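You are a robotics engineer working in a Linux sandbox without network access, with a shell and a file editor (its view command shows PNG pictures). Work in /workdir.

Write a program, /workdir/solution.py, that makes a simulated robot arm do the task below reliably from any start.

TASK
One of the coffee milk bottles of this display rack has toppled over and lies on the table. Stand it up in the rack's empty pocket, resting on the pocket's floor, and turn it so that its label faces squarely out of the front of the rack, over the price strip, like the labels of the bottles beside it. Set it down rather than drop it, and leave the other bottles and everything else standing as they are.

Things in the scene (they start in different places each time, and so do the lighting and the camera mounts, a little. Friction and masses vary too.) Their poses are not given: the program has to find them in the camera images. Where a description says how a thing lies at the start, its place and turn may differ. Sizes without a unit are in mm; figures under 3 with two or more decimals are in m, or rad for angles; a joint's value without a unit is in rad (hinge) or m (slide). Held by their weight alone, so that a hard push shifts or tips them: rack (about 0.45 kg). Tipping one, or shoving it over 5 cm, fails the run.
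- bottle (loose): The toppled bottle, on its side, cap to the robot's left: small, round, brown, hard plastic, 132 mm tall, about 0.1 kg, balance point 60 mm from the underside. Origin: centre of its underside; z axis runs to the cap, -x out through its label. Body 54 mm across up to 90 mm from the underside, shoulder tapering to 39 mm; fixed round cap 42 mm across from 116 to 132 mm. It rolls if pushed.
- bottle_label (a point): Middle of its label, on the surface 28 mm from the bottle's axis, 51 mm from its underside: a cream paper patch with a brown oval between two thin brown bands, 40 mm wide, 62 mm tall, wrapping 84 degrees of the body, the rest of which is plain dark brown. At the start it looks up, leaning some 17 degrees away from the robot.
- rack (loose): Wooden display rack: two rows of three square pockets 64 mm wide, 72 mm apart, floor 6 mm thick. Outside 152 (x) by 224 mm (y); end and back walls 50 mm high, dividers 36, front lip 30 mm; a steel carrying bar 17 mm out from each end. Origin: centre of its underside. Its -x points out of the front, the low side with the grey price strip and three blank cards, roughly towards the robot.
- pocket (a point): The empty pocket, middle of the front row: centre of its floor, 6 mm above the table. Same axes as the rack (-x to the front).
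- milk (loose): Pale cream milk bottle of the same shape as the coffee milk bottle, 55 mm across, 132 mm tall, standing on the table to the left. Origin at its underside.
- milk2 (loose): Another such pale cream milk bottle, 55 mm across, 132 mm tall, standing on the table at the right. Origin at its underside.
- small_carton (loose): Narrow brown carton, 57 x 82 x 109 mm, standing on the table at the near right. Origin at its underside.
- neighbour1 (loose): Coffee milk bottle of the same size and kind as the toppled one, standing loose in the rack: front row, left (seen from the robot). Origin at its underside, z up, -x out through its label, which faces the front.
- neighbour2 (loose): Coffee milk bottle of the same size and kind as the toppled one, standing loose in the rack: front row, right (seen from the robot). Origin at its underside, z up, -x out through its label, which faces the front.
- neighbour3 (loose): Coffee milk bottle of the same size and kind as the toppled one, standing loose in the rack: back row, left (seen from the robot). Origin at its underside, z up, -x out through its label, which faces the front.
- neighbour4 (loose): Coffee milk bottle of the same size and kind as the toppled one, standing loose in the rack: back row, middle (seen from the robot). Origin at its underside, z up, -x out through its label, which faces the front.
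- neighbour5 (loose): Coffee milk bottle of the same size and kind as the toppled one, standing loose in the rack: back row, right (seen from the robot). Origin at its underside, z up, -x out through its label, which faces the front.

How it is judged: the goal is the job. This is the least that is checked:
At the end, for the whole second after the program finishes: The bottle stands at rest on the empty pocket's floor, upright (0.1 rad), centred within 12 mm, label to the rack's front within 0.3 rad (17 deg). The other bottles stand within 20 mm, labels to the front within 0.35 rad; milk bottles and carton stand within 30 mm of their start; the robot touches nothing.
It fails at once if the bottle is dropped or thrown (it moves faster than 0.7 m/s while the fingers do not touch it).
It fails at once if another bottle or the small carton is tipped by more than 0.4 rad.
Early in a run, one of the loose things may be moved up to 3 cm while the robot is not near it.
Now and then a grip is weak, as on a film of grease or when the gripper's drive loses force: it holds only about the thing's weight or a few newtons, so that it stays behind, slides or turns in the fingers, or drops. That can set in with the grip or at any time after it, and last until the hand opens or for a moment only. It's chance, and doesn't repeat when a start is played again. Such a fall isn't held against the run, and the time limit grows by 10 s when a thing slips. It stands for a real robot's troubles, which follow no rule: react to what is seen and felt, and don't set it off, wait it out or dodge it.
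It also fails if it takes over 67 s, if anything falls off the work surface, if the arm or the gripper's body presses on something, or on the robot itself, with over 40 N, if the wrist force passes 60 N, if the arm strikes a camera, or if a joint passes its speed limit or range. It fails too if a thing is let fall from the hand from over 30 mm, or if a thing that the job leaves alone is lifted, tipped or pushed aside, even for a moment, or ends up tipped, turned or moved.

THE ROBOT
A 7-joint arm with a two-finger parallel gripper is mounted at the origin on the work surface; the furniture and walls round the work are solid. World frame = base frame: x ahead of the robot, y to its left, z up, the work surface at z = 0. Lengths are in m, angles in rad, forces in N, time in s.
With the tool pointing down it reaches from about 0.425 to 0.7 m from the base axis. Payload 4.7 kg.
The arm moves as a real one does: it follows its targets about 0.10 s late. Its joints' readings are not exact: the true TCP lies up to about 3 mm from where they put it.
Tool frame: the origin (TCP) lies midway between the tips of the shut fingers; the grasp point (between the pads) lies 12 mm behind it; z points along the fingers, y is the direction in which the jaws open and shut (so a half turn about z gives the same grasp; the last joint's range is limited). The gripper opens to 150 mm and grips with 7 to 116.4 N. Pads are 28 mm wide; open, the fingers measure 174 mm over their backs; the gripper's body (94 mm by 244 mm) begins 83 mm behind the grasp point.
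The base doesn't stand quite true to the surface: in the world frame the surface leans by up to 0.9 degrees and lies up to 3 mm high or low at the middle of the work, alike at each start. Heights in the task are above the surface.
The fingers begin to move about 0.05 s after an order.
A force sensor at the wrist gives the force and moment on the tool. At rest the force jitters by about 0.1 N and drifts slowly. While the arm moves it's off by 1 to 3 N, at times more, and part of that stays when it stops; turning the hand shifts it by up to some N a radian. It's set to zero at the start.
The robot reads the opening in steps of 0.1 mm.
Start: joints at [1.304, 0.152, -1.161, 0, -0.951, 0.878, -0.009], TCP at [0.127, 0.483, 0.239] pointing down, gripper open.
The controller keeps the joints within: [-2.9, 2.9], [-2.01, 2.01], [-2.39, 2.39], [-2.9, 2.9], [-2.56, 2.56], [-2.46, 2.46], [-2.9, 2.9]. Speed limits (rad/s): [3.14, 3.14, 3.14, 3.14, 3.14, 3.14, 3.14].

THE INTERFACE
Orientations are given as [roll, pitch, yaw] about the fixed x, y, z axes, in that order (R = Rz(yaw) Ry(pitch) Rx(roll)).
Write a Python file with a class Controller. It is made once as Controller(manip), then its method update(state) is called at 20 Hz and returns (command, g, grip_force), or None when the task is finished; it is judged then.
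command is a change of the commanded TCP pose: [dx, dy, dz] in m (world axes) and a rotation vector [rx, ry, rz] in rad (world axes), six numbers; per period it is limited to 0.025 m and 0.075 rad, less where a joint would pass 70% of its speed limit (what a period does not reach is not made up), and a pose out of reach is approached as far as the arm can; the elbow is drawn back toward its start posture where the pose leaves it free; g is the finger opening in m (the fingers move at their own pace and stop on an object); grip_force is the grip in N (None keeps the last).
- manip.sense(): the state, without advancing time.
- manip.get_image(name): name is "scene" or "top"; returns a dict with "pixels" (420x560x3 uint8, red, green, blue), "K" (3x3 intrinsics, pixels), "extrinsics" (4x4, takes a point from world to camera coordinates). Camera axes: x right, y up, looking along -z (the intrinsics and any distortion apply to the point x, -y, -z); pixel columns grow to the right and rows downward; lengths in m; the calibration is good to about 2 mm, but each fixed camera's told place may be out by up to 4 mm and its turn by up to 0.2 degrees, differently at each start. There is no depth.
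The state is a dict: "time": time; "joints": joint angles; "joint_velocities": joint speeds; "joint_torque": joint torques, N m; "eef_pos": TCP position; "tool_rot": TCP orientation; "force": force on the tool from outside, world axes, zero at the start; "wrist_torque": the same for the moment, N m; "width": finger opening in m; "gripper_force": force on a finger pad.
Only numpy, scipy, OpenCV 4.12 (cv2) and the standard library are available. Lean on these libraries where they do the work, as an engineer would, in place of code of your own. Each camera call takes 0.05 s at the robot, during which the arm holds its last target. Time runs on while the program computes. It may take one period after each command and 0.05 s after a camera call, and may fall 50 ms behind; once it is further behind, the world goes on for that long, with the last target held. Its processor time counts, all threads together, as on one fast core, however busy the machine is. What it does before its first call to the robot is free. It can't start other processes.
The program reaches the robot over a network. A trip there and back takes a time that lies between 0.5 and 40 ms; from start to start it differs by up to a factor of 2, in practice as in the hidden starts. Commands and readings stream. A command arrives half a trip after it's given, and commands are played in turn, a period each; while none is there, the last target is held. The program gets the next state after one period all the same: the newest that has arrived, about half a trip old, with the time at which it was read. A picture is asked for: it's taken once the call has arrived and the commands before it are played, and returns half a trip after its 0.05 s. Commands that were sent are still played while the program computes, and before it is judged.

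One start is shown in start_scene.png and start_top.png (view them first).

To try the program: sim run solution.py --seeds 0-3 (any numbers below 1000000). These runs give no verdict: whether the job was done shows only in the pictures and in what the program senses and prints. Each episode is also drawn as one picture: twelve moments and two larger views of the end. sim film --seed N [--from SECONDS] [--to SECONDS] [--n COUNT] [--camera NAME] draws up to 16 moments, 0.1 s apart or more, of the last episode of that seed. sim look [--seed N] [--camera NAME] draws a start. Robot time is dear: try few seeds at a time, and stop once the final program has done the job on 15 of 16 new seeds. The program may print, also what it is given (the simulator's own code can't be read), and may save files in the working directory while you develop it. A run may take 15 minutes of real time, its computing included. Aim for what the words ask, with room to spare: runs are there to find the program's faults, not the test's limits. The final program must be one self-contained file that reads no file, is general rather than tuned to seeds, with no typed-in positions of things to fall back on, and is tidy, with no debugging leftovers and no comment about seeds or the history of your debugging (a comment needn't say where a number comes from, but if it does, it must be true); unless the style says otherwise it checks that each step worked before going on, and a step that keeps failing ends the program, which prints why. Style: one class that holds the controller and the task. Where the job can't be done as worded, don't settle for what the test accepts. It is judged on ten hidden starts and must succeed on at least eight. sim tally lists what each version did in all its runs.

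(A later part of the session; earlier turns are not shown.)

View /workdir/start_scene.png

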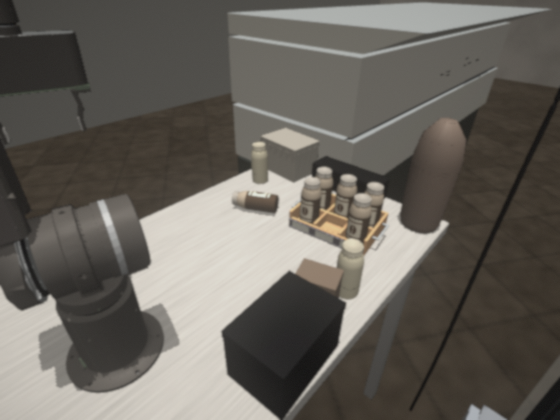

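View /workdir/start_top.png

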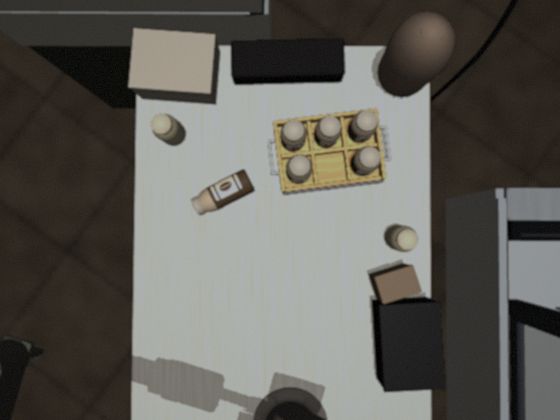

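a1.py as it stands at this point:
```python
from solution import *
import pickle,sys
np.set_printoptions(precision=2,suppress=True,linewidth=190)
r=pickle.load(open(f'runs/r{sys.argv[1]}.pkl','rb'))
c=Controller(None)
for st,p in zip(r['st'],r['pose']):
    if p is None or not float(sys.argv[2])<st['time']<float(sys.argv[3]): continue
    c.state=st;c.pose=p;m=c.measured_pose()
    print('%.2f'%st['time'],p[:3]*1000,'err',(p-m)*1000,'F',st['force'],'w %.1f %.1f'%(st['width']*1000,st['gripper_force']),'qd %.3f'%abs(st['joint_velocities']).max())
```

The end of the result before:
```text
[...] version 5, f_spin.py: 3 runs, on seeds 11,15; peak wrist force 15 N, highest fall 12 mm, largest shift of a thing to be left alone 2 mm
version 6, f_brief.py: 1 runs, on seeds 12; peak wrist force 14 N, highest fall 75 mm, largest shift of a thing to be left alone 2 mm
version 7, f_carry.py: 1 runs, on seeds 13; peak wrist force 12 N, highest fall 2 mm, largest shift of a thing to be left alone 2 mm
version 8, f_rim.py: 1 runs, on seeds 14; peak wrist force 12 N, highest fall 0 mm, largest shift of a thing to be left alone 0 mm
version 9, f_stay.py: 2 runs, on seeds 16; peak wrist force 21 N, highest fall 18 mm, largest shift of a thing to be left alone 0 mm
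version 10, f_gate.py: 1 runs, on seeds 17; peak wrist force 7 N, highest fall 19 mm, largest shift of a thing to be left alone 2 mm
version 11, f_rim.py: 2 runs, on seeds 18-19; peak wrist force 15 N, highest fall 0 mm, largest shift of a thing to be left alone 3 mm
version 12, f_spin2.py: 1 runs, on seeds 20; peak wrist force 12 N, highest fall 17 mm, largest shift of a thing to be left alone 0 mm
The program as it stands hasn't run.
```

```bash
cd /workdir && sed -n 818,852p solution.py; echo ......; sed -n 1098,1201p solution.py
```

```bash
cd /workdir && python a1.py 66812 28.5 33.5; echo; python a1.py 26557 17.5 21.5
```

View /workdir/pics/film_57_25.png

```text

    def go_to_lookout(self, bottle):
        """Lean the hand off to the bottle's left, where it hides nothing from the cameras."""
        left = min(max(centre_of(bottle)[1] + 0.12, self.rack[1, 3] + 0.25), 0.36)
        pose = np.array([0.42, left, TRAVEL_Z, -np.pi / 4, 0, self.pose[5]])
        if not is_upright(bottle):
            pose[5] = heading(bottle[:3, 2])
        yield from self.travel(twist_options(pose, self.pose[5], np.pi)[0], bottle, settle=False)
        yield from self.wait(3)

    def withdraw(self):
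        """Put down what is held, lift the hand clear and take it out of the cameras' way."""
        yield from self.wait(6)
        if self.holding:
            if self.room(self.pose[None, :3] * [1, 1, 0])[0] < BODY_RADIUS:
                raise Failure("the bottle is still in the hand, with no free table under it")
            yield from self.feel(at_height(self.pose, min(BODY_RADIUS, self.pose[2] - 0.002)))
            yield from self.release(self.opening)
        raised = at_height(self.pose, max(TRAVEL_Z, self.pose[2]))
        aside = np.r_[START_TCP + [0.15, -0.03, TIP], 0, 0, self.pose[5]]
        yield from self.move([raised, twist_options(aside, self.pose[5], np.pi)[0]])

    # ------------------------------------------------------------ seeing

    def view(self, name):
        return make_view(self.manip.get_image(name))

    def solids(self):
        hand = (hand_frame(self.measured_pose()), hand_boxes(self.state["width"]))
        return [hand, (self.rack, rack_boxes()), *self.things]

    def survey(self, expected):
        """Find the rack, the bottle and the clutter, and map the free room."""
        top, scene = self.view("top"), self.view("scene")
        released, self.released = self.released, None
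......

    def command(self, start, end):
        """One period's command that changes the hand's target by the step from start to end."""
        a, b = hand_rotation(start), hand_rotation(end)
        shift = end[:3] - start[:3] + TIP * (b.apply(Z) - a.apply(Z))
        yield np.r_[shift, (b * a.inv()).as_rotvec()], 0 if self.holding else self.opening, GRIP_FORCE
        if self.holding and self.state["width"] < 1.5 * CAP_RADIUS:
            self.holding = False
            raise Setback("the bottle has slipped from the fingers")

    def step(self, pose):
        start, self.pose = self.pose, pose
        yield from self.command(start, pose)

    def wait(self, periods):
        for _ in range(periods):
            yield from self.step(self.pose)

    def follow(self, poses, firm=False):
        """Go through the poses. Stops on a bump, if the opening tells that the bottle is on
        its way out, and with `firm` also if the grip loses its force."""
        rest = self.state["force"]
        for pose in poses:
            yield from self.step(pose)
            if np.linalg.norm(self.state["force"] - rest) > BUMP_FORCE:
                for back in np.linspace(self.pose, self.measured_pose(), 4)[1:]:
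                    yield from self.step(back)
                raise Upset("the hand has bumped into something")
            if self.holding and self.state["width"] < self.grip_width - 0.003:
                self.grip_width = self.state["width"]
                raise Upset("the bottle is slipping")
            if firm and self.grip_is_weak():
                raise Upset("the grip has lost its force")

    def settle(self, tolerance=0.002):
        """Wait for the arm, whose joints stick and then creep in, and make up any lost motion."""
        for _ in range(3):
            for _ in range(8):
                yield from self.wait(2)
                error = self.pose - self.measured_pose()
                if np.linalg.norm(error[:3]) < tolerance and np.linalg.norm(error[3:]) < 0.012:
                    return
            log('  settle', error * 1000)
            if np.linalg.norm(error[:3]) < 0.007 and np.linalg.norm(error[3:]) < 0.03:
                return
            yield from self.command(self.pose - error, self.pose)
        raise Setback("the arm does not reach its target")

    def move(self, waypoints, speed=SPEED, settle=True):
        yield from self.follow(trajectory([self.pose, *waypoints], speed))
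        if settle:
            yield from self.settle()

    def travel(self, goal, bottle, settle=True):
        """Take the empty hand to the goal, rising on the way as far as it must."""
        routes = [[goal]] + [[at_height(p, max(z, p[2])) for p in (self.pose, goal)] + [goal]
                             for z in (0.13, 0.17, TRAVEL_Z, TRAVEL_Z + 0.05)]
        poses = self.first_clear(routes, max(self.opening, self.state["width"]), avoid=bottle)
        if poses is None:
            raise Setback("there is no clear way for the hand")
        yield from self.follow(poses)
        if settle:
            yield from self.settle()

    def feel(self, goal):
        """Creep down to the goal and stop on contact from below. Returns whether it touched."""
        rest, way = self.state["force"][2], goal - self.pose
        length = np.linalg.norm(way[:3])
        touched = False
        for _ in range(int((length + 0.008) / (CREEP_SPEED * PERIOD))):
            yield from self.step(self.pose + way / length * CREEP_SPEED * PERIOD)
            height = self.measured_pose()[2]
            touched = self.state["force"][2] - rest > TOUCH_FORCE
            if touched or height < goal[2] + 0.0005:
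                break
        log('touch', touched, self.state["force"][2] - rest, height * 1000, self.pose[2] * 1000)
        stop = height + 0.0004 if touched else goal[2]
        yield from self.step(self.pose + way * (stop - self.pose[2]) / way[2])
        yield from self.wait(3)
        return touched

    def grip(self, diameter):
        """Shut the fingers and check that they have stopped on something of about this size."""
        opening, width = self.opening, np.inf
        for self.opening in [*np.arange(opening, diameter - 0.006, -0.005), 0]:
            yield from self.wait(1)
        for _ in range(30):
            yield from self.wait(2)
            if abs(self.state["width"] - width) < 0.0003:
                break
            width = self.state["width"]
        self.opening = opening
        log('grip', self.state['time'], width * 1000, self.state['gripper_force'])
        if abs(width - diameter) > 0.008:
            raise Setback("the fingers have missed the bottle")
        self.holding, self.grip_width = True, width

    def release(self, opening):
        self.holding, self.opening = False, opening
        for _ in range(20):
            yield from self.wait(1)
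            if self.state["width"] > opening - 0.002:
                return
        raise Setback("the fingers do not open")
```

```text
28.52 [347.57 223.95 167.65] err [ -9.69 -10.84  -7.25  70.43   7.76  26.67] F [-0.55  0.51 -0.64] w 72.0 0.0 qd 0.904
28.57 [344.38 219.45 166.23] err [-9.02 -9.31 -7.04 64.19  7.36 24.44] F [ 0.84 -0.63  0.86] w 72.0 0.0 qd 0.897
28.62 [342.   216.1  165.16] err [-7.9  -7.   -6.63 54.3   7.39 20.21] F [ 1.74 -0.39 -0.17] w 72.0 0.0 qd 0.825
28.68 [340.43 213.88 164.46] err [-5.8  -4.57 -6.12 42.68  5.76 14.54] F [ 0.6  -1.73  0.37] w 72.0 0.0 qd 0.680
28.73 [339.65 212.78 164.11] err [-2.56 -1.17 -5.52 32.77  0.81  8.84] F [ 0.12 -2.24 -0.58] w 72.0 0.0 qd 0.495
28.77 [339.4  212.42 164.  ] err [-0.32  1.11 -4.73 22.96 -1.58  3.74] F [-1.94 -0.81 -0.87] w 72.0 0.0 qd 0.305
28.82 [339.4  212.42 164.  ] err [-0.26  1.38 -4.23 13.32  0.37 -0.05] F [ 0.35 -0.23  0.11] w 72.0 0.0 qd 0.159
28.88 [339.4  212.42 164.  ] err [-0.53  0.73 -3.57  7.37  1.85 -2.08] F [0.39 0.74 0.21] w 72.0 0.0 qd 0.094
28.93 [339.4  212.42 164.  ] err [-0.48  0.22 -2.63  4.63  1.64 -2.94] F [ 0.29  0.33 -0.1 ] w 72.0 0.0 qd 0.058
28.98 [339.4  212.42 164.  ] err [-0.32 -0.01 -1.92  3.3   1.21 -3.18] F [ 0.31  0.23 -0.49] w 72.0 0.0 qd 0.033
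29.02 [339.4  212.42 164.  ] err [-0.33 -0.23 -1.61  2.24  1.28 -3.14] F [0.3  0.8  0.21] w 72.0 0.0 qd 0.033
29.12 [339.4  212.42 164.  ] err [-0.4  -0.4  -1.05  0.98  1.37 -2.65] F [ 0.1   0.36 -0.17] w 72.0 0.0 qd 0.017
29.18 [339.4  212.42 163.6 ] err [-0.42 -0.41 -1.25  0.59  1.36 -2.4 ] F [0.06 0.26 0.12] w 72.0 0.0 qd 0.020
29.23 [339.4  212.42 162.4 ] err [-0.53 -0.46 -2.18  0.12  1.63 -2.14] F [-0.07  0.63  0.52] w 72.0 0.0 qd 0.028
29.27 [339.4  212.42 160.  ] err [-0.55 -0.44 -3.88 -0.22  1.84 -1.91] F [ 0.37 -0.05  0.28] w 72.0 0.0 qd 0.051
29.32 [339.4  212.42 156.4 ] err [-0.3  -0.26 -5.96 -0.25  1.6  -1.73] F [-0.2  0.5  1.1] w 72.0 0.0 qd 0.091
29.38 [339.4  212.42 151.6 ] err [ 0.31  0.13 -8.19  0.17  0.7  -1.59] F [-0.01  0.24  1.39] w 72.0 0.0 qd 0.135
29.43 [339.4  212.42 146.07] err [ 0.73  0.39 -9.82  0.67 -0.31 -1.52] F [0.87 0.37 0.48] w 72.0 0.0 qd 0.190
29.48 [339.4  212.42 140.6 ] err [  0.5    0.24 -10.13   0.45  -0.18  -1.43] F [ 1.31  0.19 -0.05] w 72.0 0.0 qd 0.217
29.52 [339.4  212.42 136.  ] err [ 0.42  0.17 -9.12  0.53 -0.5  -1.37] F [ 0.18 -0.15  0.13] w 72.0 0.0 qd 0.221
29.57 [339.4  212.42 132.6 ] err [ 0.52  0.22 -7.08  0.92 -1.26 -1.35] F [ 0.33  1.34 -1.57] w 72.0 0.0 qd 0.195
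29.62 [339.4  212.42 130.4 ] err [ 0.61  0.26 -4.77  1.23 -1.89 -1.31] F [ 1.02  0.47 -2.25] w 72.0 0.0 qd 0.149
29.68 [339.4  212.42 129.33] err [ 0.54  0.21 -2.58  1.25 -1.97 -1.3 ] F [ 0.05  0.43 -1.22] w 72.0 0.0 qd 0.099
29.73 [339.4  212.42 129.  ] err [ 0.35  0.09 -0.91  1.06 -1.68 -1.32] F [-0.38  0.78 -0.91] w 72.0 0.0 qd 0.053
29.77 [339.4  212.42 129.  ] err [ 0.11 -0.06  0.04  0.76 -1.19 -1.32] F [ 0.37  0.68 -0.31] w 72.0 0.0 qd 0.023
29.82 [339.4  212.42 129.  ] err [-0.16 -0.22  0.32  0.39 -0.59 -1.32] F [ 0.43  0.83 -0.2 ] w 72.0 0.0 qd 0.010
29.88 [339.4  212.42 129.  ] err [-0.39 -0.36  0.3   0.06 -0.01 -1.33] F [ 0.31  0.47 -0.23] w 72.0 0.0 qd 0.006
29.98 [339.4  212.42 129.  ] err [-0.51 -0.43  0.32 -0.08  0.22 -1.34] F [ 0.14  0.37 -0.14] w 72.0 0.0 qd 0.002
30.02 [339.4  212.42 129.  ] err [-0.53 -0.44  0.32 -0.11  0.25 -1.33] F [ 0.14  0.45 -0.07] w 72.0 0.0 qd 0.002
30.07 [339.4  212.42 129.  ] err [-0.56 -0.46  0.33 -0.14  0.3  -1.33] F [ 0.17  0.38 -0.16] w 69.1 0.0 qd 0.002
30.12 [339.4  212.42 129.  ] err [-0.58 -0.47  0.34 -0.14  0.33 -1.33] F [ 0.22  0.39 -0.1 ] w 64.7 0.0 qd 0.002
30.18 [339.4  212.42 129.  ] err [-0.6  -0.49  0.34 -0.17  0.37 -1.33] F [ 0.11  0.25 -0.06] w 60.0 0.0 qd 0.001
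30.23 [339.4  212.42 129.  ] err [-0.63 -0.49  0.34 -0.18  0.41 -1.32] F [ 0.12  0.42 -0.04] w 55.1 0.0 qd 0.001
30.27 [339.4  212.42 129.  ] err [-0.63 -0.5   0.35 -0.19  0.42 -1.34] F [0.11 0.45 0.02] w 50.2 0.0 qd 0.002
30.32 [339.4  212.42 129.  ] err [-0.65 -0.51  0.35 -0.22  0.45 -1.32] F [ 0.14  0.38 -0.08] w 45.1 0.0 qd 0.002
30.38 [339.4  212.42 129.  ] err [-0.65 -0.51  0.38 -0.22  0.45 -1.35] F [0.23 0.35 0.31] w 41.1 40.1 qd 0.003
30.43 [339.4  212.42 129.  ] err [-0.66 -0.53  0.36 -0.27  0.48 -1.33] F [ 0.14  0.51 -0.23] w 41.1 40.0 qd 0.003
30.48 [339.4  212.42 129.  ] err [-0.65 -0.53  0.36 -0.24  0.45 -1.34] F [ 0.03  0.54 -0.11] w 41.1 40.0 qd 0.002
30.52 [339.4  212.42 129.  ] err [-0.65 -0.52  0.37 -0.23  0.45 -1.34] F [ 0.09  0.45 -0.17] w 41.1 40.0 qd 0.001
30.57 [339.4  212.42 129.  ] err [-0.65 -0.53  0.36 -0.25  0.46 -1.33] F [ 0.2   0.42 -0.17] w 41.1 40.0 qd 0.002
30.62 [339.4  212.42 129.  ] err [-0.66 -0.52  0.35 -0.24  0.48 -1.34] F [ 0.12  0.5  -0.26] w 41.1 40.0 qd 0.002
30.68 [339.4  212.42 129.13] err [-0.64 -0.52  0.5  -0.23  0.42 -1.33] F [ 0.09  0.46 -0.22] w 41.1 40.0 qd 0.001
30.73 [339.4  212.42 129.53] err [-0.65 -0.52  0.9  -0.23  0.44 -1.34] F [ 0.02  0.52 -0.27] w 41.1 40.0 qd 0.001
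30.77 [339.4  212.42 130.33] err [-0.65 -0.52  1.7  -0.22  0.44 -1.33] F [ 0.08  0.43 -0.15] w 41.1 40.0 qd 0.001
30.82 [339.4  212.42 131.53] err [-0.66 -0.52  2.89 -0.24  0.46 -1.34] F [ 0.1   0.34 -0.13] w 41.1 40.0 qd 0.001
30.88 [339.4  212.42 133.  ] err [-0.65 -0.52  4.36 -0.23  0.45  2.76] F [ 0.2   0.46 -0.15] w 41.1 40.0 qd 0.034
30.93 [339.4  212.42 134.47] err [-0.49 -0.42  5.82  0.06 -0.04 13.01] F [ 0.53  0.38 -0.24] w 41.1 40.0 qd 0.103
30.98 [339.4  212.42 135.67] err [-0.06 -0.16  7.    0.82 -1.27 30.69] F [ 0.8   0.46 -0.97] w 41.1 40.0 qd 0.246
31.02 [339.4  212.42 136.47] err [ 0.62  0.27  7.32  2.25 -3.6  52.99] F [ 0.47  0.29 -1.48] w 41.1 40.0 qd 0.423
31.07 [339.4  212.42 136.87] err [ 1.06  0.52  6.75  3.15 -5.08 79.07] F [ 1.23  0.19 -0.82] w 41.1 40.0 qd 0.616
31.12 [339.4  212.42 137.  ] err [  1.16   0.6    6.33   3.49  -5.62 104.34] F [ 1.74  0.29 -1.74] w 41.1 40.0 qd 0.804
31.18 [339.4  212.42 137.  ] err [  1.17   0.59   6.04   3.55  -5.74 118.5 ] F [ 0.16  0.67 -0.84] w 41.1 40.0 qd 1.099
31.23 [339.4  212.42 137.  ] err [  1.19   0.6    5.92   3.63  -5.85 124.7 ] F [ 0.61  1.62 -1.29] w 41.1 40.0 qd 1.223
31.27 [339.4  212.42 137.  ] err [  1.23   0.63   5.91   3.72  -6.   127.06] F [ 0.32  1.55 -1.22] w 41.1 40.0 qd 1.271
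31.32 [339.4  212.42 137.  ] err [  1.27   0.65   5.9    3.77  -6.09 124.92] F [-0.42 -0.08 -0.71] w 41.1 40.0 qd 1.293
31.38 [339.4  212.42 137.  ] err [  1.27   0.65   5.91   3.77  -6.09 115.55] F [-0.07  0.75 -1.4 ] w 41.1 40.0 qd 1.266
31.43 [339.4  212.42 137.  ] err [ 1.28  0.66  5.91  3.78 -6.11 98.26] F [-0.73 -0.17 -1.39] w 41.1 40.0 qd 1.151
31.48 [339.4  212.42 137.  ] err [ 1.29  0.66  5.91  3.79 -6.12 75.53] F [-0.37  0.76 -0.81] w 41.1 40.0 qd 0.972
31.52 [339.4  212.42 137.  ] err [ 1.28  0.66  5.91  3.78 -6.13 49.38] F [-0.25  0.49 -1.07] w 41.1 40.0 qd 0.774
31.57 [339.4  212.42 137.  ] err [ 1.27  0.66  5.9   3.78 -6.09 28.01] F [ 0.48  0.97 -1.32] w 41.1 40.0 qd 0.427
31.62 [339.4  212.42 137.  ] err [ 1.28  0.67  5.91  3.8  -6.12 12.82] F [-0.77  0.58 -1.18] w 41.1 40.0 qd 0.238
31.68 [339.4  212.42 137.  ] err [ 1.29  0.66  5.79  3.83 -6.24  4.4 ] F [-0.46  0.6  -1.77] w 41.1 40.0 qd 0.111
31.73 [339.4  212.42 137.  ] err [ 1.17  0.59  5.17  3.68 -5.95  0.79] F [ 0.06  0.07 -1.23] w 41.1 40.0 qd 0.043
31.77 [339.4  212.42 137.  ] err [ 0.92  0.44  4.46  3.42 -5.52 -0.6 ] F [-0.27  0.12 -0.91] w 41.6 11.4 qd 0.027
31.82 [339.4  212.42 137.  ] err [ 0.64  0.25  3.75  2.81 -4.59 -1.15] F [-0.   -0.03 -1.35] w 41.6 8.2 qd 0.027
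31.88 [339.4  212.42 137.  ] err [ 0.35  0.12  3.    2.26 -3.56 -1.3 ] F [ 0.3   0.37 -1.08] w 40.9 40.0 qd 0.022
31.93 [339.4  212.42 137.  ] err [ 0.08 -0.09  2.36  1.58 -2.54 -1.41] F [ 0.07  0.59 -1.12] w 40.9 40.0 qd 0.014
31.98 [339.4  212.42 137.  ] err [-0.12 -0.18  1.86  1.15 -1.79 -1.38] F [ 0.43  0.08 -0.83] w 40.9 40.0 qd 0.012
32.02 [339.4  212.42 136.1 ] err [-0.25 -0.28  0.6   0.8  -1.23 -1.4 ] F [-0.    0.21 -0.8 ] w 40.9 40.0 qd 0.007
32.08 [339.4  212.42 135.2 ] err [-0.27 -0.28 -0.38  0.71 -1.05 -1.38] F [ 0.02  0.12 -0.76] w 40.9 40.0 qd 0.003
32.12 [339.4  212.42 134.3 ] err [-0.18 -0.24 -1.18  0.84 -1.29 -1.41] F [-0.02  0.48 -1.28] w 40.9 40.0 qd 0.001
32.17 [339.4  212.42 133.4 ] err [-0.24 -0.27 -2.16  0.73 -1.11 -1.39] F [ 0.14  0.31 -0.55] w 40.9 40.0 qd 0.003
32.23 [339.4  212.42 132.5 ] err [-0.27 -0.29 -3.04  0.68 -1.03 -1.39] F [-0.03  0.47 -0.83] w 40.9 40.0 qd 0.007
32.27 [339.4  212.42 131.6 ] err [-0.66 -0.53 -3.86 -0.01  0.09 -1.4 ] F [-0.14 -0.14 -1.25] w 40.9 40.0 qd 0.045
32.33 [339.4  212.42 130.7 ] err [-1.54 -1.05 -4.83 -1.54  2.63 -1.39] F [-0.2   0.36  0.29] w 40.9 40.0 qd 0.059
32.38 [339.4  212.42 129.8 ] err [-1.88 -1.27 -4.97 -2.3   3.85 -1.4 ] F [ 0.19  0.38 -0.24] w 40.9 40.0 qd 0.056
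32.42 [339.4  212.42 128.9 ] err [-1.54 -1.05 -4.46 -1.96  3.31 -1.37] F [-0.38  0.04 -1.42] w 40.9 40.0 qd 0.064
32.48 [339.4  212.42 128.  ] err [-1.15 -0.84 -4.15 -1.64  2.76 -1.41] F [-0.53  0.17 -1.11] w 40.9 40.0 qd 0.058
32.52 [339.4  212.42 127.1 ] err [-1.88 -1.09 -4.68 -2.7   4.95 -1.32] F [ 0.84 -0.05  6.38] w 40.9 40.0 qd 0.035
32.58 [339.4  212.42 132.18] err [-2.6  -1.21  0.52 -3.1   6.89 -1.31] F [ 1.57 -0.62 10.45] w 40.9 40.0 qd 0.004
32.62 [339.4  212.42 132.18] err [-2.52 -1.19  0.52 -3.03  6.69 -1.36] F [ 0.42 -0.77 10.48] w 40.9 40.0 qd 0.005
32.67 [339.4  212.42 132.18] err [-2.56 -1.18  0.52 -3.05  6.74 -1.3 ] F [ 0.5  -0.81 10.74] w 40.9 40.0 qd 0.003
32.73 [339.4  212.42 132.18] err [-2.51 -1.18  0.52 -3.02  6.65 -1.36] F [ 0.05 -0.8  10.97] w 40.9 40.0 qd 0.002
33.00 [339.4  212.42 132.18] err [-2.42 -1.14  0.51 -2.88  6.35 -1.35] F [ 0.45 -0.33 10.46] w 40.9 40.0 qd 0.001
33.05 [339.4  212.42 132.18] err [-1.93 -1.43  1.57 -3.2   5.27 -1.64] F [ 0.54  1.81 -0.99] w 45.7 0.0 qd 0.035
33.10 [339.4  212.42 132.18] err [-0.94 -1.08  1.58 -2.03  2.68 -1.79] F [-0.86  0.23 -0.63] w 52.2 0.0 qd 0.057
33.15 [339.4  212.42 132.18] err [-1.59 -1.47  0.84 -3.06  4.44 -1.81] F [0.37 1.   2.03] w 54.6 0.0 qd 0.051
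33.20 [339.4  212.42 132.18] err [-1.86 -1.63  1.75 -3.56  5.2  -1.76] F [ 0.48  0.73 -2.46] w 55.6 0.0 qd 0.031
33.25 [339.4  212.42 132.68] err [-1.48 -1.33  1.62 -2.88  4.18 -1.68] F [0.07 0.17 0.4 ] w 55.9 0.0 qd 0.072
33.30 [339.4  212.42 134.18] err [-0.94 -1.04  3.25 -1.97  2.59 -1.71] F [0.4  1.01 0.05] w 56.0 0.0 qd 0.037
33.35 [339.4  212.42 137.18] err [ 0.32 -0.24  6.59  0.09 -0.78 -1.63] F [ 0.63  0.98 -2.41] w 56.0 0.0 qd 0.091
33.40 [339.4  212.42 141.68] err [ 1.94  0.73  9.28  3.17 -5.83 -1.68] F [-1.32  1.66 -1.6 ] w 56.0 0.0 qd 0.193
33.45 [339.4  212.42 147.68] err [ 2.04  0.81 12.21  4.01 -7.19 -1.65] F [-0.53  1.03 -0.56] w 56.0 0.0 qd 0.185

17.54 [384.   117.2  164.01] err [ 1.72 -0.54 -0.76  2.76 -6.26 -3.31] F [-0.34  0.19  0.17] w 72.0 0.0 qd 0.029
17.59 [384.   117.2  164.01] err [ 1.71 -0.51 -0.35  2.38 -5.98 -3.23] F [-0.16  0.08  0.27] w 72.0 0.0 qd 0.022
17.69 [384.   117.2  164.01] err [ 1.69 -0.34  0.17  1.97 -5.55 -2.78] F [-1.    0.   -0.02] w 72.0 0.0 qd 0.021
17.74 [384.   117.2  163.61] err [ 1.4  -0.32 -0.1   1.68 -4.81 -2.5 ] F [-0.95  0.37 -0.19] w 72.0 0.0 qd 0.021
17.79 [384.   117.2  162.41] err [ 0.82 -0.39 -1.14  1.17 -3.25 -2.24] F [-1.    0.01  0.58] w 72.0 0.0 qd 0.027
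17.84 [384.   117.2  160.01] err [ 0.36 -0.43 -2.9   0.78 -1.98 -2.  ] F [-1.    0.6   0.48] w 72.0 0.0 qd 0.052
17.89 [384.   117.2  156.41] err [ 0.02 -0.45 -5.02  0.4  -0.84 -1.81] F [-0.79 -0.1   0.69] w 72.0 0.0 qd 0.095
17.94 [384.   117.2  151.61] err [-0.2  -0.46 -7.4   0.04  0.28 -1.66] F [-1.29  0.69  1.08] w 72.0 0.0 qd 0.142
17.99 [384.   117.2  146.07] err [-0.42 -0.5  -9.5  -0.42  1.72 -1.55] F [-0.83  0.4  -0.24] w 72.0 0.0 qd 0.188
18.04 [384.   117.2  140.61] err [ -0.55  -0.5  -10.7   -0.86   3.17  -1.47] F [-0.25 -0.15 -0.71] w 72.0 0.0 qd 0.211
18.09 [384.   117.2  136.01] err [ -0.52  -0.48 -10.3   -0.94   3.38  -1.44] F [-0.07 -0.37  0.11] w 72.0 0.0 qd 0.222
18.14 [384.   117.2  132.61] err [-0.26 -0.4  -8.24 -0.7   2.36 -1.38] F [-0.19 -1.06 -0.48] w 72.0 0.0 qd 0.199
18.19 [384.   117.2  130.41] err [ 0.11 -0.29 -5.8  -0.31  0.94 -1.33] F [-0.45 -1.3  -2.09] w 72.0 0.0 qd 0.151
18.24 [384.   117.2  129.34] err [ 0.24 -0.25 -3.46 -0.08  0.1  -1.33] F [-0.76  0.21 -1.76] w 72.0 0.0 qd 0.101
18.29 [384.   117.2  129.01] err [ 0.13 -0.27 -1.61 -0.02 -0.06 -1.33] F [-0.62 -0.1  -0.38] w 72.0 0.0 qd 0.056
18.34 [384.   117.2  129.01] err [-0.08 -0.34 -0.51 -0.1   0.14 -1.33] F [-0.4  -0.45 -0.66] w 72.0 0.0 qd 0.025
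18.39 [384.   117.2  129.01] err [-0.32 -0.41 -0.11 -0.18  0.5  -1.35] F [-0.34 -0.3  -0.09] w 72.0 0.0 qd 0.009
18.44 [384.   117.2  129.01] err [-0.52 -0.46 -0.01 -0.27  0.82 -1.33] F [-0.35 -0.09  0.4 ] w 72.0 0.0 qd 0.005
18.55 [384.   117.2  129.01] err [-0.6  -0.49  0.14 -0.25  0.71 -1.32] F [-0.44  0.    0.11] w 72.0 0.0 qd 0.003
18.60 [384.   117.2  129.01] err [-0.6  -0.49  0.2  -0.22  0.61 -1.33] F [-0.35 -0.02  0.06] w 72.0 0.0 qd 0.004
18.65 [384.   117.2  129.01] err [-0.66 -0.5   0.22 -0.23  0.67 -1.31] F [-0.37  0.11  0.21] w 69.1 0.0 qd 0.002
18.70 [384.   117.2  129.01] err [-0.68 -0.52  0.25 -0.25  0.67 -1.32] F [-0.51  0.01  0.13] w 64.7 0.0 qd 0.002
18.75 [384.   117.2  129.01] err [-0.73 -0.53  0.26 -0.25  0.74 -1.35] F [-0.36  0.11  0.16] w 60.0 0.0 qd 0.001
18.80 [384.   117.2  129.01] err [-0.76 -0.53  0.27 -0.26  0.81 -1.33] F [-0.4   0.03 -0.08] w 55.1 0.0 qd 0.001
18.85 [384.   117.2  129.01] err [-0.82 -0.55  0.26 -0.32  0.92 -1.33] F [-0.5  0.1 -0. ] w 50.2 0.0 qd 0.002
18.90 [384.   117.2  129.01] err [-0.87 -0.57  0.26 -0.36  1.03 -1.3 ] F [-0.4   0.18  0.18] w 45.1 0.0 qd 0.005
18.95 [384.   117.2  129.01] err [-0.98 -0.59  0.23 -0.4   1.3  -1.33] F [-0.34 -0.02  0.12] w 41.2 40.1 qd 0.003
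19.00 [384.   117.2  129.01] err [-0.98 -0.6   0.26 -0.42  1.35 -1.34] F [-0.48  0.15  2.04] w 41.1 40.0 qd 0.006
19.05 [384.   117.2  129.01] err [-1.   -0.59  0.27 -0.42  1.42 -1.33] F [-0.52  0.13  2.78] w 41.1 40.0 qd 0.003
19.10 [384.   117.2  129.01] err [-1.   -0.6   0.26 -0.44  1.45 -1.36] F [-0.61 -0.07  3.23] w 41.1 40.0 qd 0.002
19.15 [384.   117.2  129.01] err [-1.02 -0.59  0.27 -0.44  1.48 -1.33] F [-0.69 -0.09  3.28] w 41.1 40.0 qd 0.001
19.20 [384.   117.2  129.01] err [-1.02 -0.6   0.27 -0.45  1.49 -1.33] F [-0.73 -0.1   3.58] w 41.1 40.0 qd 0.002
19.25 [384.   117.2  129.14] err [-1.03 -0.6   0.41 -0.45  1.51 -1.34] F [-0.62 -0.05  3.84] w 41.1 40.0 qd 0.001
19.30 [384.   117.2  129.54] err [-1.03 -0.6   0.81 -0.45  1.53 -1.34] F [-0.72  0.    3.9 ] w 41.1 40.0 qd 0.002
19.35 [384.   117.2  130.34] err [-1.02 -0.6   1.61 -0.44  1.51 -1.35] F [-0.65 -0.08  3.9 ] w 41.1 40.0 qd 0.001
19.40 [384.   117.2  131.54] err [-1.03 -0.6   2.81 -0.45  1.52 -1.33] F [-0.73 -0.11  3.83] w 41.1 40.0 qd 0.001
19.45 [384.   117.2  133.01] err [-0.96 -0.61  4.27 -0.43  1.28  2.77] F [-0.52  0.41  3.38] w 41.1 40.0 qd 0.028
19.50 [384.   117.2  134.47] err [-0.97 -0.6   5.74 -0.42  1.3  13.99] F [-0.62  0.27  3.52] w 41.1 40.0 qd 0.040
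19.55 [384.   117.2  135.67] err [-0.93 -0.61  6.92 -0.41  1.16 37.76] F [-0.57  0.39  1.3 ] w 41.1 40.0 qd 0.068
19.60 [384.   117.2  136.47] err [-0.6  -0.46  7.48  0.06 -0.23 62.49] F [-0.08  0.07 -1.51] w 41.1 40.0 qd 0.459
19.65 [384.   117.2  136.87] err [ 0.12 -0.3   7.06  0.63 -2.33 85.41] F [-1.79 -0.22  0.35] w 41.1 40.0 qd 0.716
19.70 [384.   117.2  137.01] err [  0.52  -0.12   6.65   1.11  -3.78 104.66] F [-1.84 -0.26 -0.06] w 41.1 40.0 qd 0.945
19.75 [384.   117.2  137.01] err [  0.59  -0.17   6.42   1.12  -4.07 117.67] F [-0.41  0.52 -1.11] w 41.1 40.0 qd 1.123
19.80 [384.   117.2  137.01] err [  0.57  -0.13   6.27   1.18  -4.08 122.95] F [ 0.25  0.16 -0.84] w 41.1 40.0 qd 1.222
19.85 [384.   117.2  137.01] err [  0.6   -0.16   6.26   1.17  -4.2  119.84] F [-0.93  1.24 -1.17] w 41.1 40.0 qd 1.257
19.90 [384.   117.2  137.01] err [  0.67  -0.09   6.28   1.27  -4.39 107.45] F [-0.23  0.73 -1.49] w 41.1 40.0 qd 1.205
19.95 [384.   117.2  137.01] err [ 0.66 -0.13  6.26  1.23 -4.36 87.08] F [ 0.21  0.86 -1.3 ] w 41.1 40.0 qd 1.064
20.00 [384.   117.2  137.01] err [ 0.69 -0.1   6.26  1.28 -4.46 62.51] F [-0.38  0.   -1.18] w 41.1 40.0 qd 0.868
20.05 [384.   117.2  137.01] err [ 0.72 -0.12  6.27  1.27 -4.51 35.76] F [-0.24 -0.46 -1.03] w 41.1 40.0 qd 0.561
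20.10 [384.   117.2  137.01] err [ 0.72 -0.1   6.26  1.3  -4.53 18.04] F [-0.59 -0.01 -1.32] w 41.3 22.4 qd 0.325
20.15 [384.   117.2  137.01] err [ 0.83 -0.09  6.24  1.37 -4.88  6.28] F [-0.47 -0.65 -1.07] w 41.7 7.8 qd 0.155
20.20 [384.   117.2  137.01] err [ 1.01 -0.    5.79  1.63 -5.62  1.21] F [-0.2   0.04 -0.91] w 41.7 6.7 qd 0.060
20.25 [384.   117.2  137.01] err [ 0.92 -0.06  5.01  1.58 -5.59 -0.81] F [-0.66  0.48 -0.57] w 41.7 6.6 qd 0.030
20.30 [384.   117.2  137.01] err [ 0.66 -0.11  4.24  1.36 -4.74 -1.43] F [-0.22  0.04 -1.06] w 40.9 40.0 qd 0.029
20.35 [384.   117.2  137.01] err [ 0.34 -0.23  3.39  1.01 -3.61 -1.71] F [-0.68  0.11 -0.97] w 40.9 40.0 qd 0.025
20.40 [384.   117.2  137.01] err [ 0.02 -0.29  2.66  0.71 -2.49 -1.66] F [-0.37 -0.16 -1.32] w 40.9 40.0 qd 0.019
20.45 [384.   117.2  137.01] err [-0.16 -0.37  2.09  0.46 -1.73 -1.71] F [-0.3   0.36 -1.32] w 40.9 40.0 qd 0.012
20.50 [384.   117.2  137.01] err [-0.26 -0.38  1.67  0.33 -1.24 -1.68] F [-0.02  0.06 -0.85] w 40.9 40.0 qd 0.008
20.55 [384.   117.2  137.01] err [-0.33 -0.42  1.35  0.2  -0.84 -1.7 ] F [-0.28  0.12 -1.16] w 40.9 40.0 qd 0.006
20.60 [384.   117.2  136.11] err [-0.41 -0.43  0.23  0.12 -0.5  -1.71] F [-0.32 -0.28 -0.67] w 40.9 40.0 qd 0.006
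20.65 [384.   117.2  135.21] err [-0.41 -0.43 -0.69  0.1  -0.44 -1.71] F [-0.1   0.09 -0.67] w 40.9 40.0 qd 0.005
20.70 [384.   117.2  134.31] err [-0.34 -0.41 -1.52  0.16 -0.64 -1.68] F [-0.48  0.05 -1.  ] w 40.9 40.0 qd 0.002
20.75 [384.   117.2  133.41] err [-0.42 -0.44 -2.49  0.09 -0.41 -1.71] F [-0.19 -0.02 -0.66] w 40.9 40.0 qd 0.003
20.80 [384.   117.2  132.51] err [-0.39 -0.43 -3.37  0.11 -0.5  -1.7 ] F [-0.21 -0.19 -0.91] w 40.9 40.0 qd 0.003
20.85 [384.   117.2  131.61] err [-0.39 -0.44 -4.24  0.1  -0.49 -1.7 ] F [-0.84 -0.21 -0.97] w 40.9 40.0 qd 0.007
20.90 [384.   117.2  130.71] err [-0.71 -0.51 -5.04 -0.19  0.62 -1.69] F [-0.34 -0.64  0.11] w 40.9 40.0 qd 0.035
20.95 [384.   117.2  129.81] err [-1.16 -0.65 -4.91 -0.63  2.04 -1.7 ] F [-0.57  0.1  -0.8 ] w 40.9 40.0 qd 0.062
21.00 [384.   117.2  128.91] err [-1.11 -0.64 -4.53 -0.74  2.4  -1.69] F [-0.69 -0.55 -0.83] w 40.9 40.0 qd 0.062
21.05 [384.   117.2  128.01] err [-0.98 -0.61 -4.26 -0.8   2.53 -1.7 ] F [-1.22 -0.4   5.01] w 40.9 40.0 qd 0.058
21.10 [384.   117.2  132.67] err [-1.55 -0.66  0.46 -1.11  4.29 -1.64] F [-0.09 -0.7   5.73] w 40.9 40.0 qd 0.007
21.15 [384.   117.2  132.67] err [-1.42 -0.69  0.46 -1.06  3.86 -1.71] F [-0.03 -0.36  6.27] w 40.9 40.0 qd 0.007
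21.20 [384.   117.2  132.67] err [-1.41 -0.67  0.45 -1.02  3.75 -1.69] F [ 0.19 -0.3   6.93] w 40.9 40.0 qd 0.005
21.25 [384.   117.2  132.67] err [-1.36 -0.67  0.46 -1.01  3.67 -1.72] F [-0.54 -0.43  6.96] w 40.9 40.0 qd 0.003
21.48 [384.   117.2  132.67] err [-1.38 -0.66  0.45 -1.03  3.7  -1.66] F [-0.11 -0.28  6.83] w 40.9 40.0 qd 0.002
```

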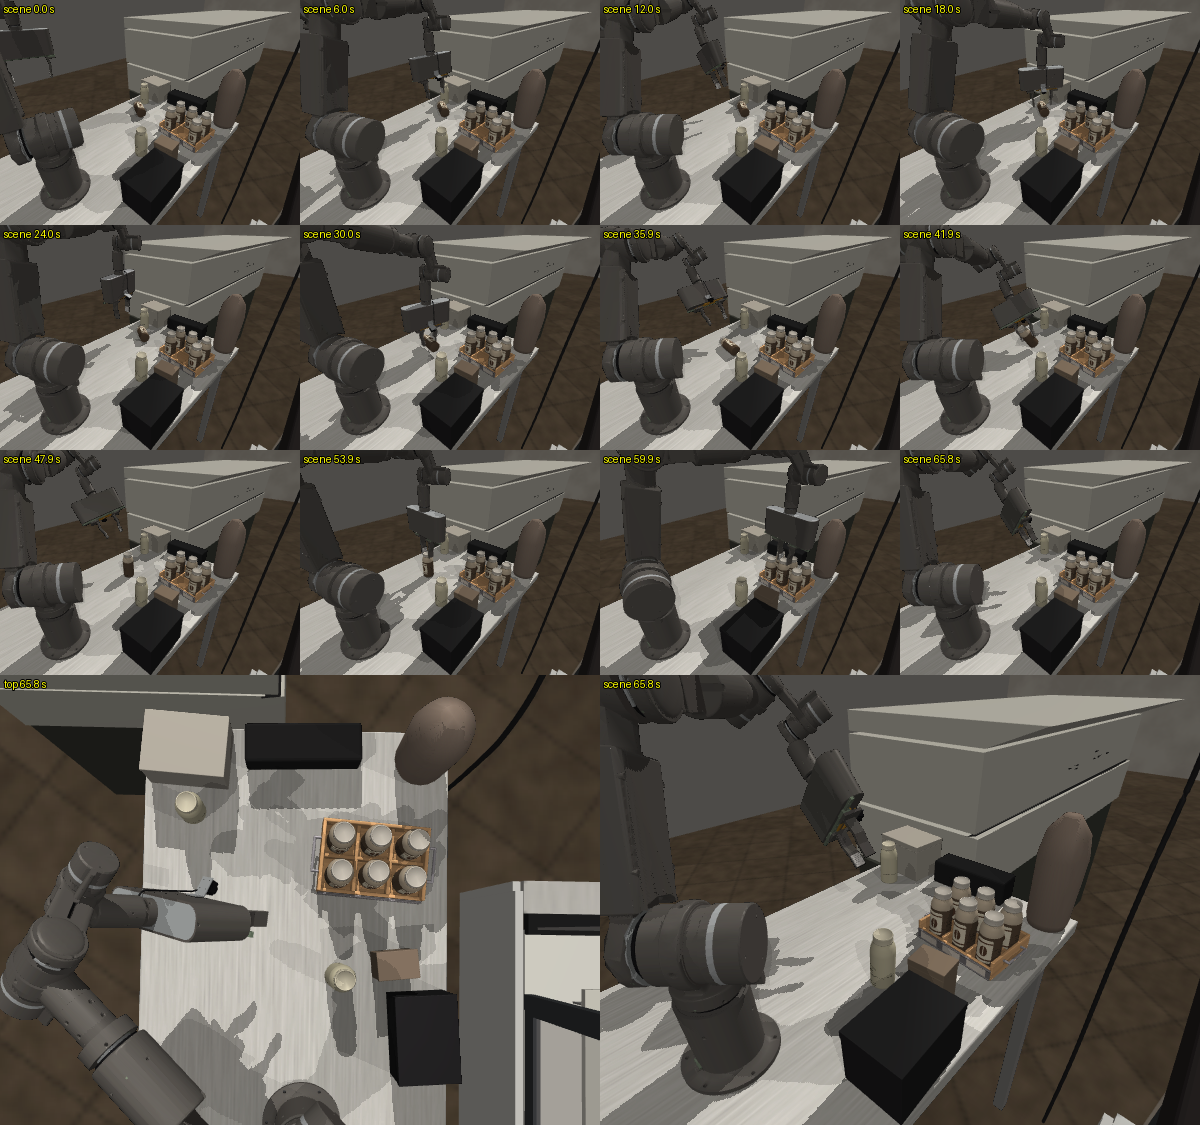

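```bash
cd /workdir && f=$(grep -l "saved 66812" /tmp/bash_jobs.*/*/stdout | head -1); echo $f; grep -v -E "coffee|cand|clutter|touch|standing|^held [0-9]" $f | cut -c1-170
```

```bash
cd /workdir && ls -t /tmp/bash_jobs.*/ | head; ls -t *.txt *.log 2>/dev/null | head; ls -t runs | head -8; cat t6.py; ls
```

```text
5f8129c1c4fa
o.txt
o_spin2.txt
o_rim.txt
o_stay.txt
o_spin.txt
o_gate.txt
o_carry.txt
o_brief.txt
r58913.pkl
r58755.pkl
r58897.pkl
r26557.pkl
r60873.pkl
r66812.pkl
r19637.pkl
r89287.pkl
# replay every survey with no expectation
import dbg as D,sys,time
from dbg import *
for k in sys.argv[1:]:
    r=pickle.load(open(f'runs/r{k}.pkl','rb'));ims=r['im'];print('==',k)
    class M:
        def get_image(s,n): s.i+=1; return ims[s.i-1][1]
    m=M();c=Controller(m)
    D.log=lambda *a: print('  |',*[np.round(x,3) for x in a[1:]],end='') if a[0]=='cand' or 'coffee' in a[0] else None
    for i in [i for i,x in enumerate(ims) if x[0]=='top']:
        m.i=i;c.state=ims[i][2];c.pose=ims[i][3];t=time.process_time();print('\n',round(c.state['time'],1),end='')
        try:c.survey(None)
        except Setback as e: print('FAIL',e)
a1.py
a2.py
data
dbg.py
dev.py
explore.pkl
explore.py
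f_brief.py
f_carry.py
f_gate.py
f_rim.py
f_spin.py
f_spin2.py
f_stay.py
grab.py
kin.py
o.txt
o_brief.txt
o_carry.txt
o_gate.txt
o_rim.txt
o_spin.txt
o_spin2.txt
o_stay.txt
p1.py
pics
runs
s.png
solution.py
start_scene.png
start_top.png
t.png
t1.py
t10.py
t2.py
t3.py
t4.py
t5.py
t6.py
t7.py
t8.py
t9.py
v.py
v2.py
```

```bash
cd /workdir && grep -v -E "coffee|cand|clutter|touch|standing|^ *held [0-9]" o.txt | cut -c1-170
```

```text
seed 21: ran (44.48 s, 3.46 s of it while the program computed)
  peaks (forces smoothed over 0.04 s; joint_speed as a share of its limit): {'wrist_N': 15.18, 'joint_speed': 0.44}
  printed:
    survey 0.0 rack [ 0.552 -0.009] -0.246
    survey 2.725 rack [ 0.552 -0.009] -0.246
    pocket [-88.443 119.73 ] 2.548
    grasp 0.082 [ 0.438  0.197  0.029 -0.736 -0.274  1.927] 0.086 0.054
    moved? [ 2.161 -2.661  0.   ] 0.741
    survey 5.917 rack [ 0.552 -0.009] -0.246
    pocket [-66.743  99.024] 2.548
    grasp 0.053 [ 0.454  0.172  0.029 -0.736 -0.275  1.928] 0.086 0.054
    moved? [-0.024  0.042  0.   ] 0.19
    grip 10.7 52.823 39.933
    Setback at 10.8 s: the grip has lost its force.
    survey 14.7 rack [ 0.552 -0.009] -0.245
    pocket [-65.5    97.945] 2.545
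    grasp 0.052 [ 0.455  0.17   0.029 -0.735 -0.277  1.931] 0.086 0.054
    moved? [-1.26  -0.331  0.   ] 0.196
    grip 20.525 52.823 39.928
    set down True [ 0.364  0.165  0.082 -0.641 -0.449 -0.96 ] 2.75 0.082
    in hand True 0.051 [ 3.414  0.042 -1.919]
    survey 28.325 rack [ 0.552 -0.009] -0.246
    bias -9.501
    pocket [-183.262  131.192] 0.308
    moved? [0.853 0.51  0.   ] 0.155
    grip 31.925 41.107 39.984
    turn 0.308 -0.082 [1.777 1.05  0.   ] -0.152
    held cap [ -4.162   5.287 128.537]
    carry low True
    insert 2.043
    survey 42.725 rack [ 0.552 -0.009] -0.246
    pocket [ 0.721 -2.96 ] 0.048
    Done: the bottle stands in the pocket, label to the front.
    saved 89287
seed 22: ran (48.58 s, 3.41 s of it while the program computed)
  peaks (forces smoothed over 0.04 s; joint_speed as a share of its limit): {'wrist_N': 13.03, 'joint_speed': 0.47}
  printed:
    survey 0.0 rack [ 0.543 -0.132] 0.29
    survey 2.758 rack [ 0.543 -0.132] 0.29
    pocket [ 78.461 179.195] -2.939
    grasp 0.059 [0.527 0.115 0.029 0.    0.    1.657] 0.086 0.054
    moved? [11.246  3.824  0.   ] 0.7
    survey 6.775 rack [ 0.543 -0.132] 0.29
    pocket [ 92.335 163.97 ] -2.941
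    grasp 0.047 [0.544 0.105 0.029 0.    0.    1.658] 0.086 0.054
    moved? [1.56  1.036 0.   ] 0.416
    grip 11.925 53.126 39.999
    set down False [0.43  0.131 0.047 0.001 0.    1.658] 1.15 0.057
    in hand True 0.0 [0. 0. 0.]
    survey 18.175 rack [ 0.543 -0.132] 0.29
    pocket [ -7.686 221.615] -2.934
    grasp 0.07 [ 0.432  0.131  0.029 -0.783 -0.063  1.65 ] 0.086 0.054
    moved? [-0.204 -0.268  0.   ] 0.295
    grip 22.55 53.126 39.972
    set down True [ 0.429  0.135  0.082 -0.644 -0.451 -0.96 ] 2.45 0.082
    in hand True 0.037 [-1.944 -0.073 -0.345]
    survey 30.117 rack [ 0.543 -0.132] 0.29
    bias -2.918
    pocket [  7.265 288.27 ] 1.016
    moved? [-0.016 -0.167  0.   ] 0.218
    grip 33.625 41.107 40.0
    turn 1.016 -0.1 [-0.238 -3.175  0.   ] -0.111
    held cap [  2.606  -2.523 128.591]
    carry low False
    insert 2.535
    survey 46.758 rack [ 0.543 -0.132] 0.29
    pocket [ 1.428 -2.165] 0.086
    Done: the bottle stands in the pocket, label to the front.
    saved 19637
seed 23: ran (54.79 s, 3.03 s of it while the program computed)
  peaks (forces smoothed over 0.04 s; joint_speed as a share of its limit): {'wrist_N': 15.46, 'joint_speed': 0.44}
  printed:
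    survey 0.0 rack [ 0.573 -0.137] -0.235
    survey 2.6 rack [ 0.573 -0.137] -0.235
    pocket [-24.1   275.367] 2.677
    grasp 0.022 [0.573 0.174 0.029 0.682 0.15  1.788] 0.086 0.054
    moved? [0.039 0.042 0.   ] 0.317
    grip 8.717 53.227 39.708
    set down False [0.378 0.129 0.047 0.659 0.24  1.92 ] 1.7 0.057
    in hand True 0.0 [0. 0. 0.]
    survey 16.167 rack [ 0.573 -0.137] -0.236
    pocket [-198.745  190.137] 2.538
    grasp 0.171 [ 0.367  0.163  0.029 -0.735 -0.278  1.933] 0.086 0.054
    moved? [-0.251 -1.237  0.   ] 0.207
    grip 20.7 53.126 39.979
    set down True [ 0.387  0.097  0.082 -0.645 -0.452 -0.96 ] 2.65 0.082
    in hand True 0.022 [-7.258 -0.057 -3.02 ]
    survey 28.608 rack [ 0.573 -0.137] -0.235
    bias -4.123
    pocket [-192.982  184.917] 0.389
    moved? [ 0.077 -0.114  0.   ] 0.17
    grip 32.442 41.814 2.851
    turn 0.389 0.013 [-3.381 -2.403  0.   ] -5.721
    The grip on the cap gives at 34.7 s; taking a new one.
    survey 37.35 rack [ 0.573 -0.137] -0.235
    pocket [-196.835  181.174] 0.015
    moved? [ 0.078 -0.562  0.   ] 0.178
    grip 40.967 41.107 39.982
    turn 0.015 -0.019 [ 0.941 -1.428  0.   ] -0.109
    held cap [ -1.379   0.413 128.65 ]
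    carry low False
    insert 2.314
    survey 52.992 rack [ 0.573 -0.137] -0.236
    pocket [-0.641 -0.009] 0.024
    Done: the bottle stands in the pocket, label to the front.
    saved 60873
seed 24: ran (51.48 s, 3.41 s of it while the program computed)
  peaks (forces smoothed over 0.04 s; joint_speed as a share of its limit): {'wrist_N': 13.17, 'joint_speed': 0.46}
  printed:
    survey 0.0 rack [0.47  0.003] 0.007
    survey 2.65 rack [0.47  0.003] 0.007
    pocket [ 38.617 132.46 ] -3.08
    grasp 0.027 [ 0.475  0.199  0.032 -0.01  -0.2    1.519] 0.086 0.054
    moved? [-0.853 -1.233  0.   ] 0.316
    grip 8.192 52.419 40.003
    set down False [ 0.331  0.224  0.05  -0.001 -0.     1.92 ] 1.45 0.06
    in hand True 0.0 [0. 0. 0.]
    survey 14.792 rack [0.47  0.003] 0.007
    pocket [-83.13 160.88] 2.813
    grasp 0.097 [ 0.328  0.223  0.029 -0.739 -0.265  1.915] 0.086 0.054
    moved? [-0.48  -0.272  0.   ] 0.304
    grip 19.542 53.126 39.934
    set down True [ 0.342  0.207  0.082 -0.641 -0.449 -0.96 ] 2.65 0.082
    in hand True 0.044 [ 7.906 -0.013 -0.453]
    survey 26.967 rack [0.47  0.003] 0.007
    bias -4.148
    pocket [-89.95  212.962] 0.607
    moved? [1.245 2.189 0.   ] 0.184
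    grip 30.575 41.107 39.987
    turn 0.607 -0.045 [4.097 7.312 0.   ] 3.009
    The grip on the cap gives at 32.7 s; taking a new one.
    survey 35.5 rack [0.47  0.003] 0.007
    pocket [-87.172 219.027] -0.01
    moved? [1.304 2.466 0.   ] 0.201
    grip 39.083 41.107 39.956
    turn -0.01 -0.079 [2.27  4.879 0.   ] -0.239
    held cap [ -2.664   4.832 128.271]
    carry low True
    insert 2.301
    survey 49.708 rack [0.47  0.003] 0.007
    pocket [ 0.994 -3.578] 0.056
    Done: the bottle stands in the pocket, label to the front.
    saved 66812
seed 25: ran (65.82 s, 4.13 s of it while the program computed)
  peaks (forces smoothed over 0.04 s; joint_speed as a share of its limit): {'wrist_N': 18.11, 'joint_speed': 0.44}
  printed:
    survey 0.0 rack [ 0.544 -0.142] -0.079
    survey 2.75 rack [ 0.544 -0.142] -0.08
    pocket [-28.069 262.754] -2.657
    grasp 0.051 [ 0.536  0.18   0.029  0.    -0.    -2.131] 0.086 0.054
    moved? [10.342  5.689  0.   ] 1.221
    survey 10.025 rack [ 0.544 -0.142] -0.079
    pocket [-11.365 251.577] -2.65
    grasp 0.053 [ 0.551  0.167  0.029  0.    -0.    -2.136] 0.086 0.054
    moved? [2.14 2.24 0.  ] 0.213
    grip 16.533 53.227 40.118
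    Setback at 16.6 s: the grip has lost its force.
    survey 21.233 rack [ 0.545 -0.142] -0.08
    pocket [-12.582 251.98 ] -2.636
    grasp 0.054 [ 0.552  0.167  0.029  0.    -0.    -2.156] 0.086 0.054
    moved? [1.863 1.98  0.   ] 0.22
    grip 27.75 53.227 39.879
    set down False [ 0.406  0.124  0.047 -0.     0.    -1.745] 1.6 0.057
    in hand True 0.0 [0. 0. 0.]
    survey 34.65 rack [ 0.544 -0.142] -0.079
    pocket [-128.025  189.869] -3.064
    grasp 0.069 [ 0.407  0.124  0.029 -0.774  0.131 -1.738] 0.086 0.054
    moved? [-0.36  -0.755  0.   ] 0.204
    grip 38.975 53.126 39.998
    set down True [ 0.406  0.128  0.082 -0.776  0.137  1.396] 2.85 0.082
    in hand True 0.077 [ 1.477  0.911 -2.289]
    survey 46.983 rack [ 0.544 -0.142] -0.079
    bias -0.561
    pocket [-123.657  255.509] 1.394
    moved? [0.586 0.641 0.   ] 0.187
    grip 52.033 41.107 39.984
    turn 1.394 -0.072 [-0.998 -3.397  0.   ] -0.155
    held cap [  3.919  -4.754 128.059]
    carry low True
    insert 2.568
    survey 64.075 rack [ 0.544 -0.142] -0.08
    pocket [3.482 0.561] 0.015
    Done: the bottle stands in the pocket, label to the front.
    saved 58913
seed 26: ran (48.76 s, 3.7 s of it while the program computed)
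  peaks (forces smoothed over 0.04 s; joint_speed as a share of its limit): {'wrist_N': 14.9, 'joint_speed': 0.5}
  printed:
    survey 0.0 rack [ 0.519 -0.115] -0.135
    survey 2.808 rack [ 0.519 -0.115] -0.135
    pocket [-72.778 240.584] -2.935
    grasp 0.059 [0.466 0.199 0.029 0.    0.    1.223] 0.086 0.054
    moved? [16.152 11.085  0.   ] 0.371
    survey 7.1 rack [ 0.519 -0.115] -0.135
    pocket [-55.41  254.481] -2.937
    grasp 0.041 [0.485 0.21  0.029 0.    0.    1.224] 0.086 0.054
    moved? [1.592 1.549 0.   ] 0.341
    grip 12.075 53.126 39.983
    set down False [ 0.374  0.139  0.047  0.002 -0.     1.396] 1.3 0.057
    in hand True 0.0 [0. 0. 0.]
    survey 18.525 rack [ 0.519 -0.115] -0.135
    pocket [-144.494  168.552] -3.104
    grasp 0.067 [ 0.374  0.14   0.029 -0.773  0.14   1.391] 0.086 0.054
    moved? [-0.006  0.02   0.   ] 0.183
    grip 22.858 53.126 39.99
    set down True [ 0.373  0.143  0.082 -0.645 -0.452 -0.96 ] 2.3 0.082
    in hand True 0.041 [ 5.308 -0.163 -1.823]
    survey 30.375 rack [ 0.519 -0.115] -0.135
    bias -2.256
    pocket [-143.326  239.353] 0.5
    moved? [ 0.657 -0.016  0.   ] 0.157
    grip 34.033 41.107 40.002
    turn 0.5 -0.069 [2.348 1.022 0.   ] -0.136
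    held cap [ -2.001   1.874 128.587]
    carry low False
    insert 2.664
    survey 47.025 rack [ 0.519 -0.115] -0.135
    pocket [-0.329 -2.95 ] 0.027
    Done: the bottle stands in the pocket, label to the front.
    saved 58755
seed 27: ran (40.08 s, 2.62 s of it while the program computed)
  peaks (forces smoothed over 0.04 s; joint_speed as a share of its limit): {'wrist_N': 15.29, 'joint_speed': 0.44}
  printed:
    survey 0.0 rack [ 0.608 -0.025] -0.102
    survey 2.642 rack [ 0.608 -0.025] -0.102
    pocket [-148.554  188.26 ] 2.772
    grasp 0.157 [ 0.426  0.242  0.029 -0.755 -0.215  1.848] 0.086 0.054
    moved? [-0.112 -0.113  0.   ] 0.206
    grip 7.217 53.126 39.99
    set down True [ 0.381  0.12   0.082 -0.641 -0.449 -0.96 ] 2.9 0.082
    in hand True 0.053 [-7.122 -0.123 -2.057]
    survey 15.492 rack [ 0.608 -0.025] -0.102
    bias -4.057
    pocket [-198.082  121.628] 0.509
    moved? [0.97  0.559 0.   ] 0.175
    grip 19.15 41.107 40.001
    turn 0.509 -0.053 [-1.206 -3.189  0.   ] 3.474
    The grip on the cap gives at 21.2 s; taking a new one.
    survey 23.933 rack [ 0.608 -0.025] -0.102
    pocket [-198.72   118.785] -0.046
    moved? [-0.506 -0.576  0.   ] 0.157
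    grip 27.6 41.107 39.982
    turn -0.046 -0.027 [ 0.957 -0.57   0.   ] -0.115
    held cap [ -2.144   1.31  128.616]
    carry low True
    insert 1.833
    survey 38.358 rack [ 0.608 -0.025] -0.102
    pocket [ 0.292 -0.504] 0.095
    Done: the bottle stands in the pocket, label to the front.
    saved 26557
seed 28: ran (45.2 s, 3.21 s of it while the program computed)
  peaks (forces smoothed over 0.04 s; joint_speed as a share of its limit): {'wrist_N': 8.57, 'joint_speed': 0.52}
  printed:
    survey 0.0 rack [ 0.516 -0.126] -0.278
    survey 2.733 rack [ 0.516 -0.126] -0.277
    pocket [-51.193 187.861] 2.997
    grasp 0.031 [ 0.491  0.142  0.029 -0.606  0.074  1.45 ] 0.086 0.054
    moved? [-2.918  0.604  0.   ] 1.193
    survey 5.758 rack [ 0.516 -0.126] -0.278
    pocket [-72.721 195.944] 2.984
    grasp 0.025 [ 0.473  0.155  0.029 -0.607  0.072  1.453] 0.086 0.054
    moved? [-0.047 -0.184  0.   ] 0.275
    grip 10.367 53.227 39.991
    Setback at 10.4 s: the grip has lost its force.
    survey 13.917 rack [ 0.516 -0.126] -0.278
    pocket [-73.74  197.519] 2.991
    grasp 0.024 [ 0.472  0.157  0.029 -0.607  0.07   1.455] 0.086 0.054
    moved? [-0.372  0.109  0.   ] 0.268
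    grip 19.6 53.227 39.995
    set down True [ 0.477  0.149  0.082 -0.783 -0.548 -0.96 ] 2.35 0.082
    in hand True 0.047 [ 5.159  0.06  -1.276]
    survey 27.05 rack [ 0.516 -0.126] -0.278
    bias -5.633
    pocket [-76.261 261.171] 0.348
    moved? [1.028 0.962 0.   ] 0.201
    grip 30.55 41.107 39.998
    turn 0.348 -0.04 [2.215 1.705 0.   ] -0.108
    held cap [ -3.307   4.513 128.588]
    carry low False
    insert 2.371
    survey 43.442 rack [ 0.516 -0.126] -0.278
    pocket [ 0.947 -1.428] 0.048
    Done: the bottle stands in the pocket, label to the front.
    saved 58897
seed 21 drawn, picture: /workdir/pics/film_57_21.png
seed 22 drawn, picture: /workdir/pics/film_57_22.png
seed 23 drawn, picture: /workdir/pics/film_57_23.png
seed 24 drawn, picture: /workdir/pics/film_57_24.png
seed 25 drawn, picture: /workdir/pics/film_57_25.png
seed 26 drawn, picture: /workdir/pics/film_57_26.png
seed 27 drawn, picture: /workdir/pics/film_57_27.png
seed 28 drawn, picture: /workdir/pics/film_57_28.png
8 run
```

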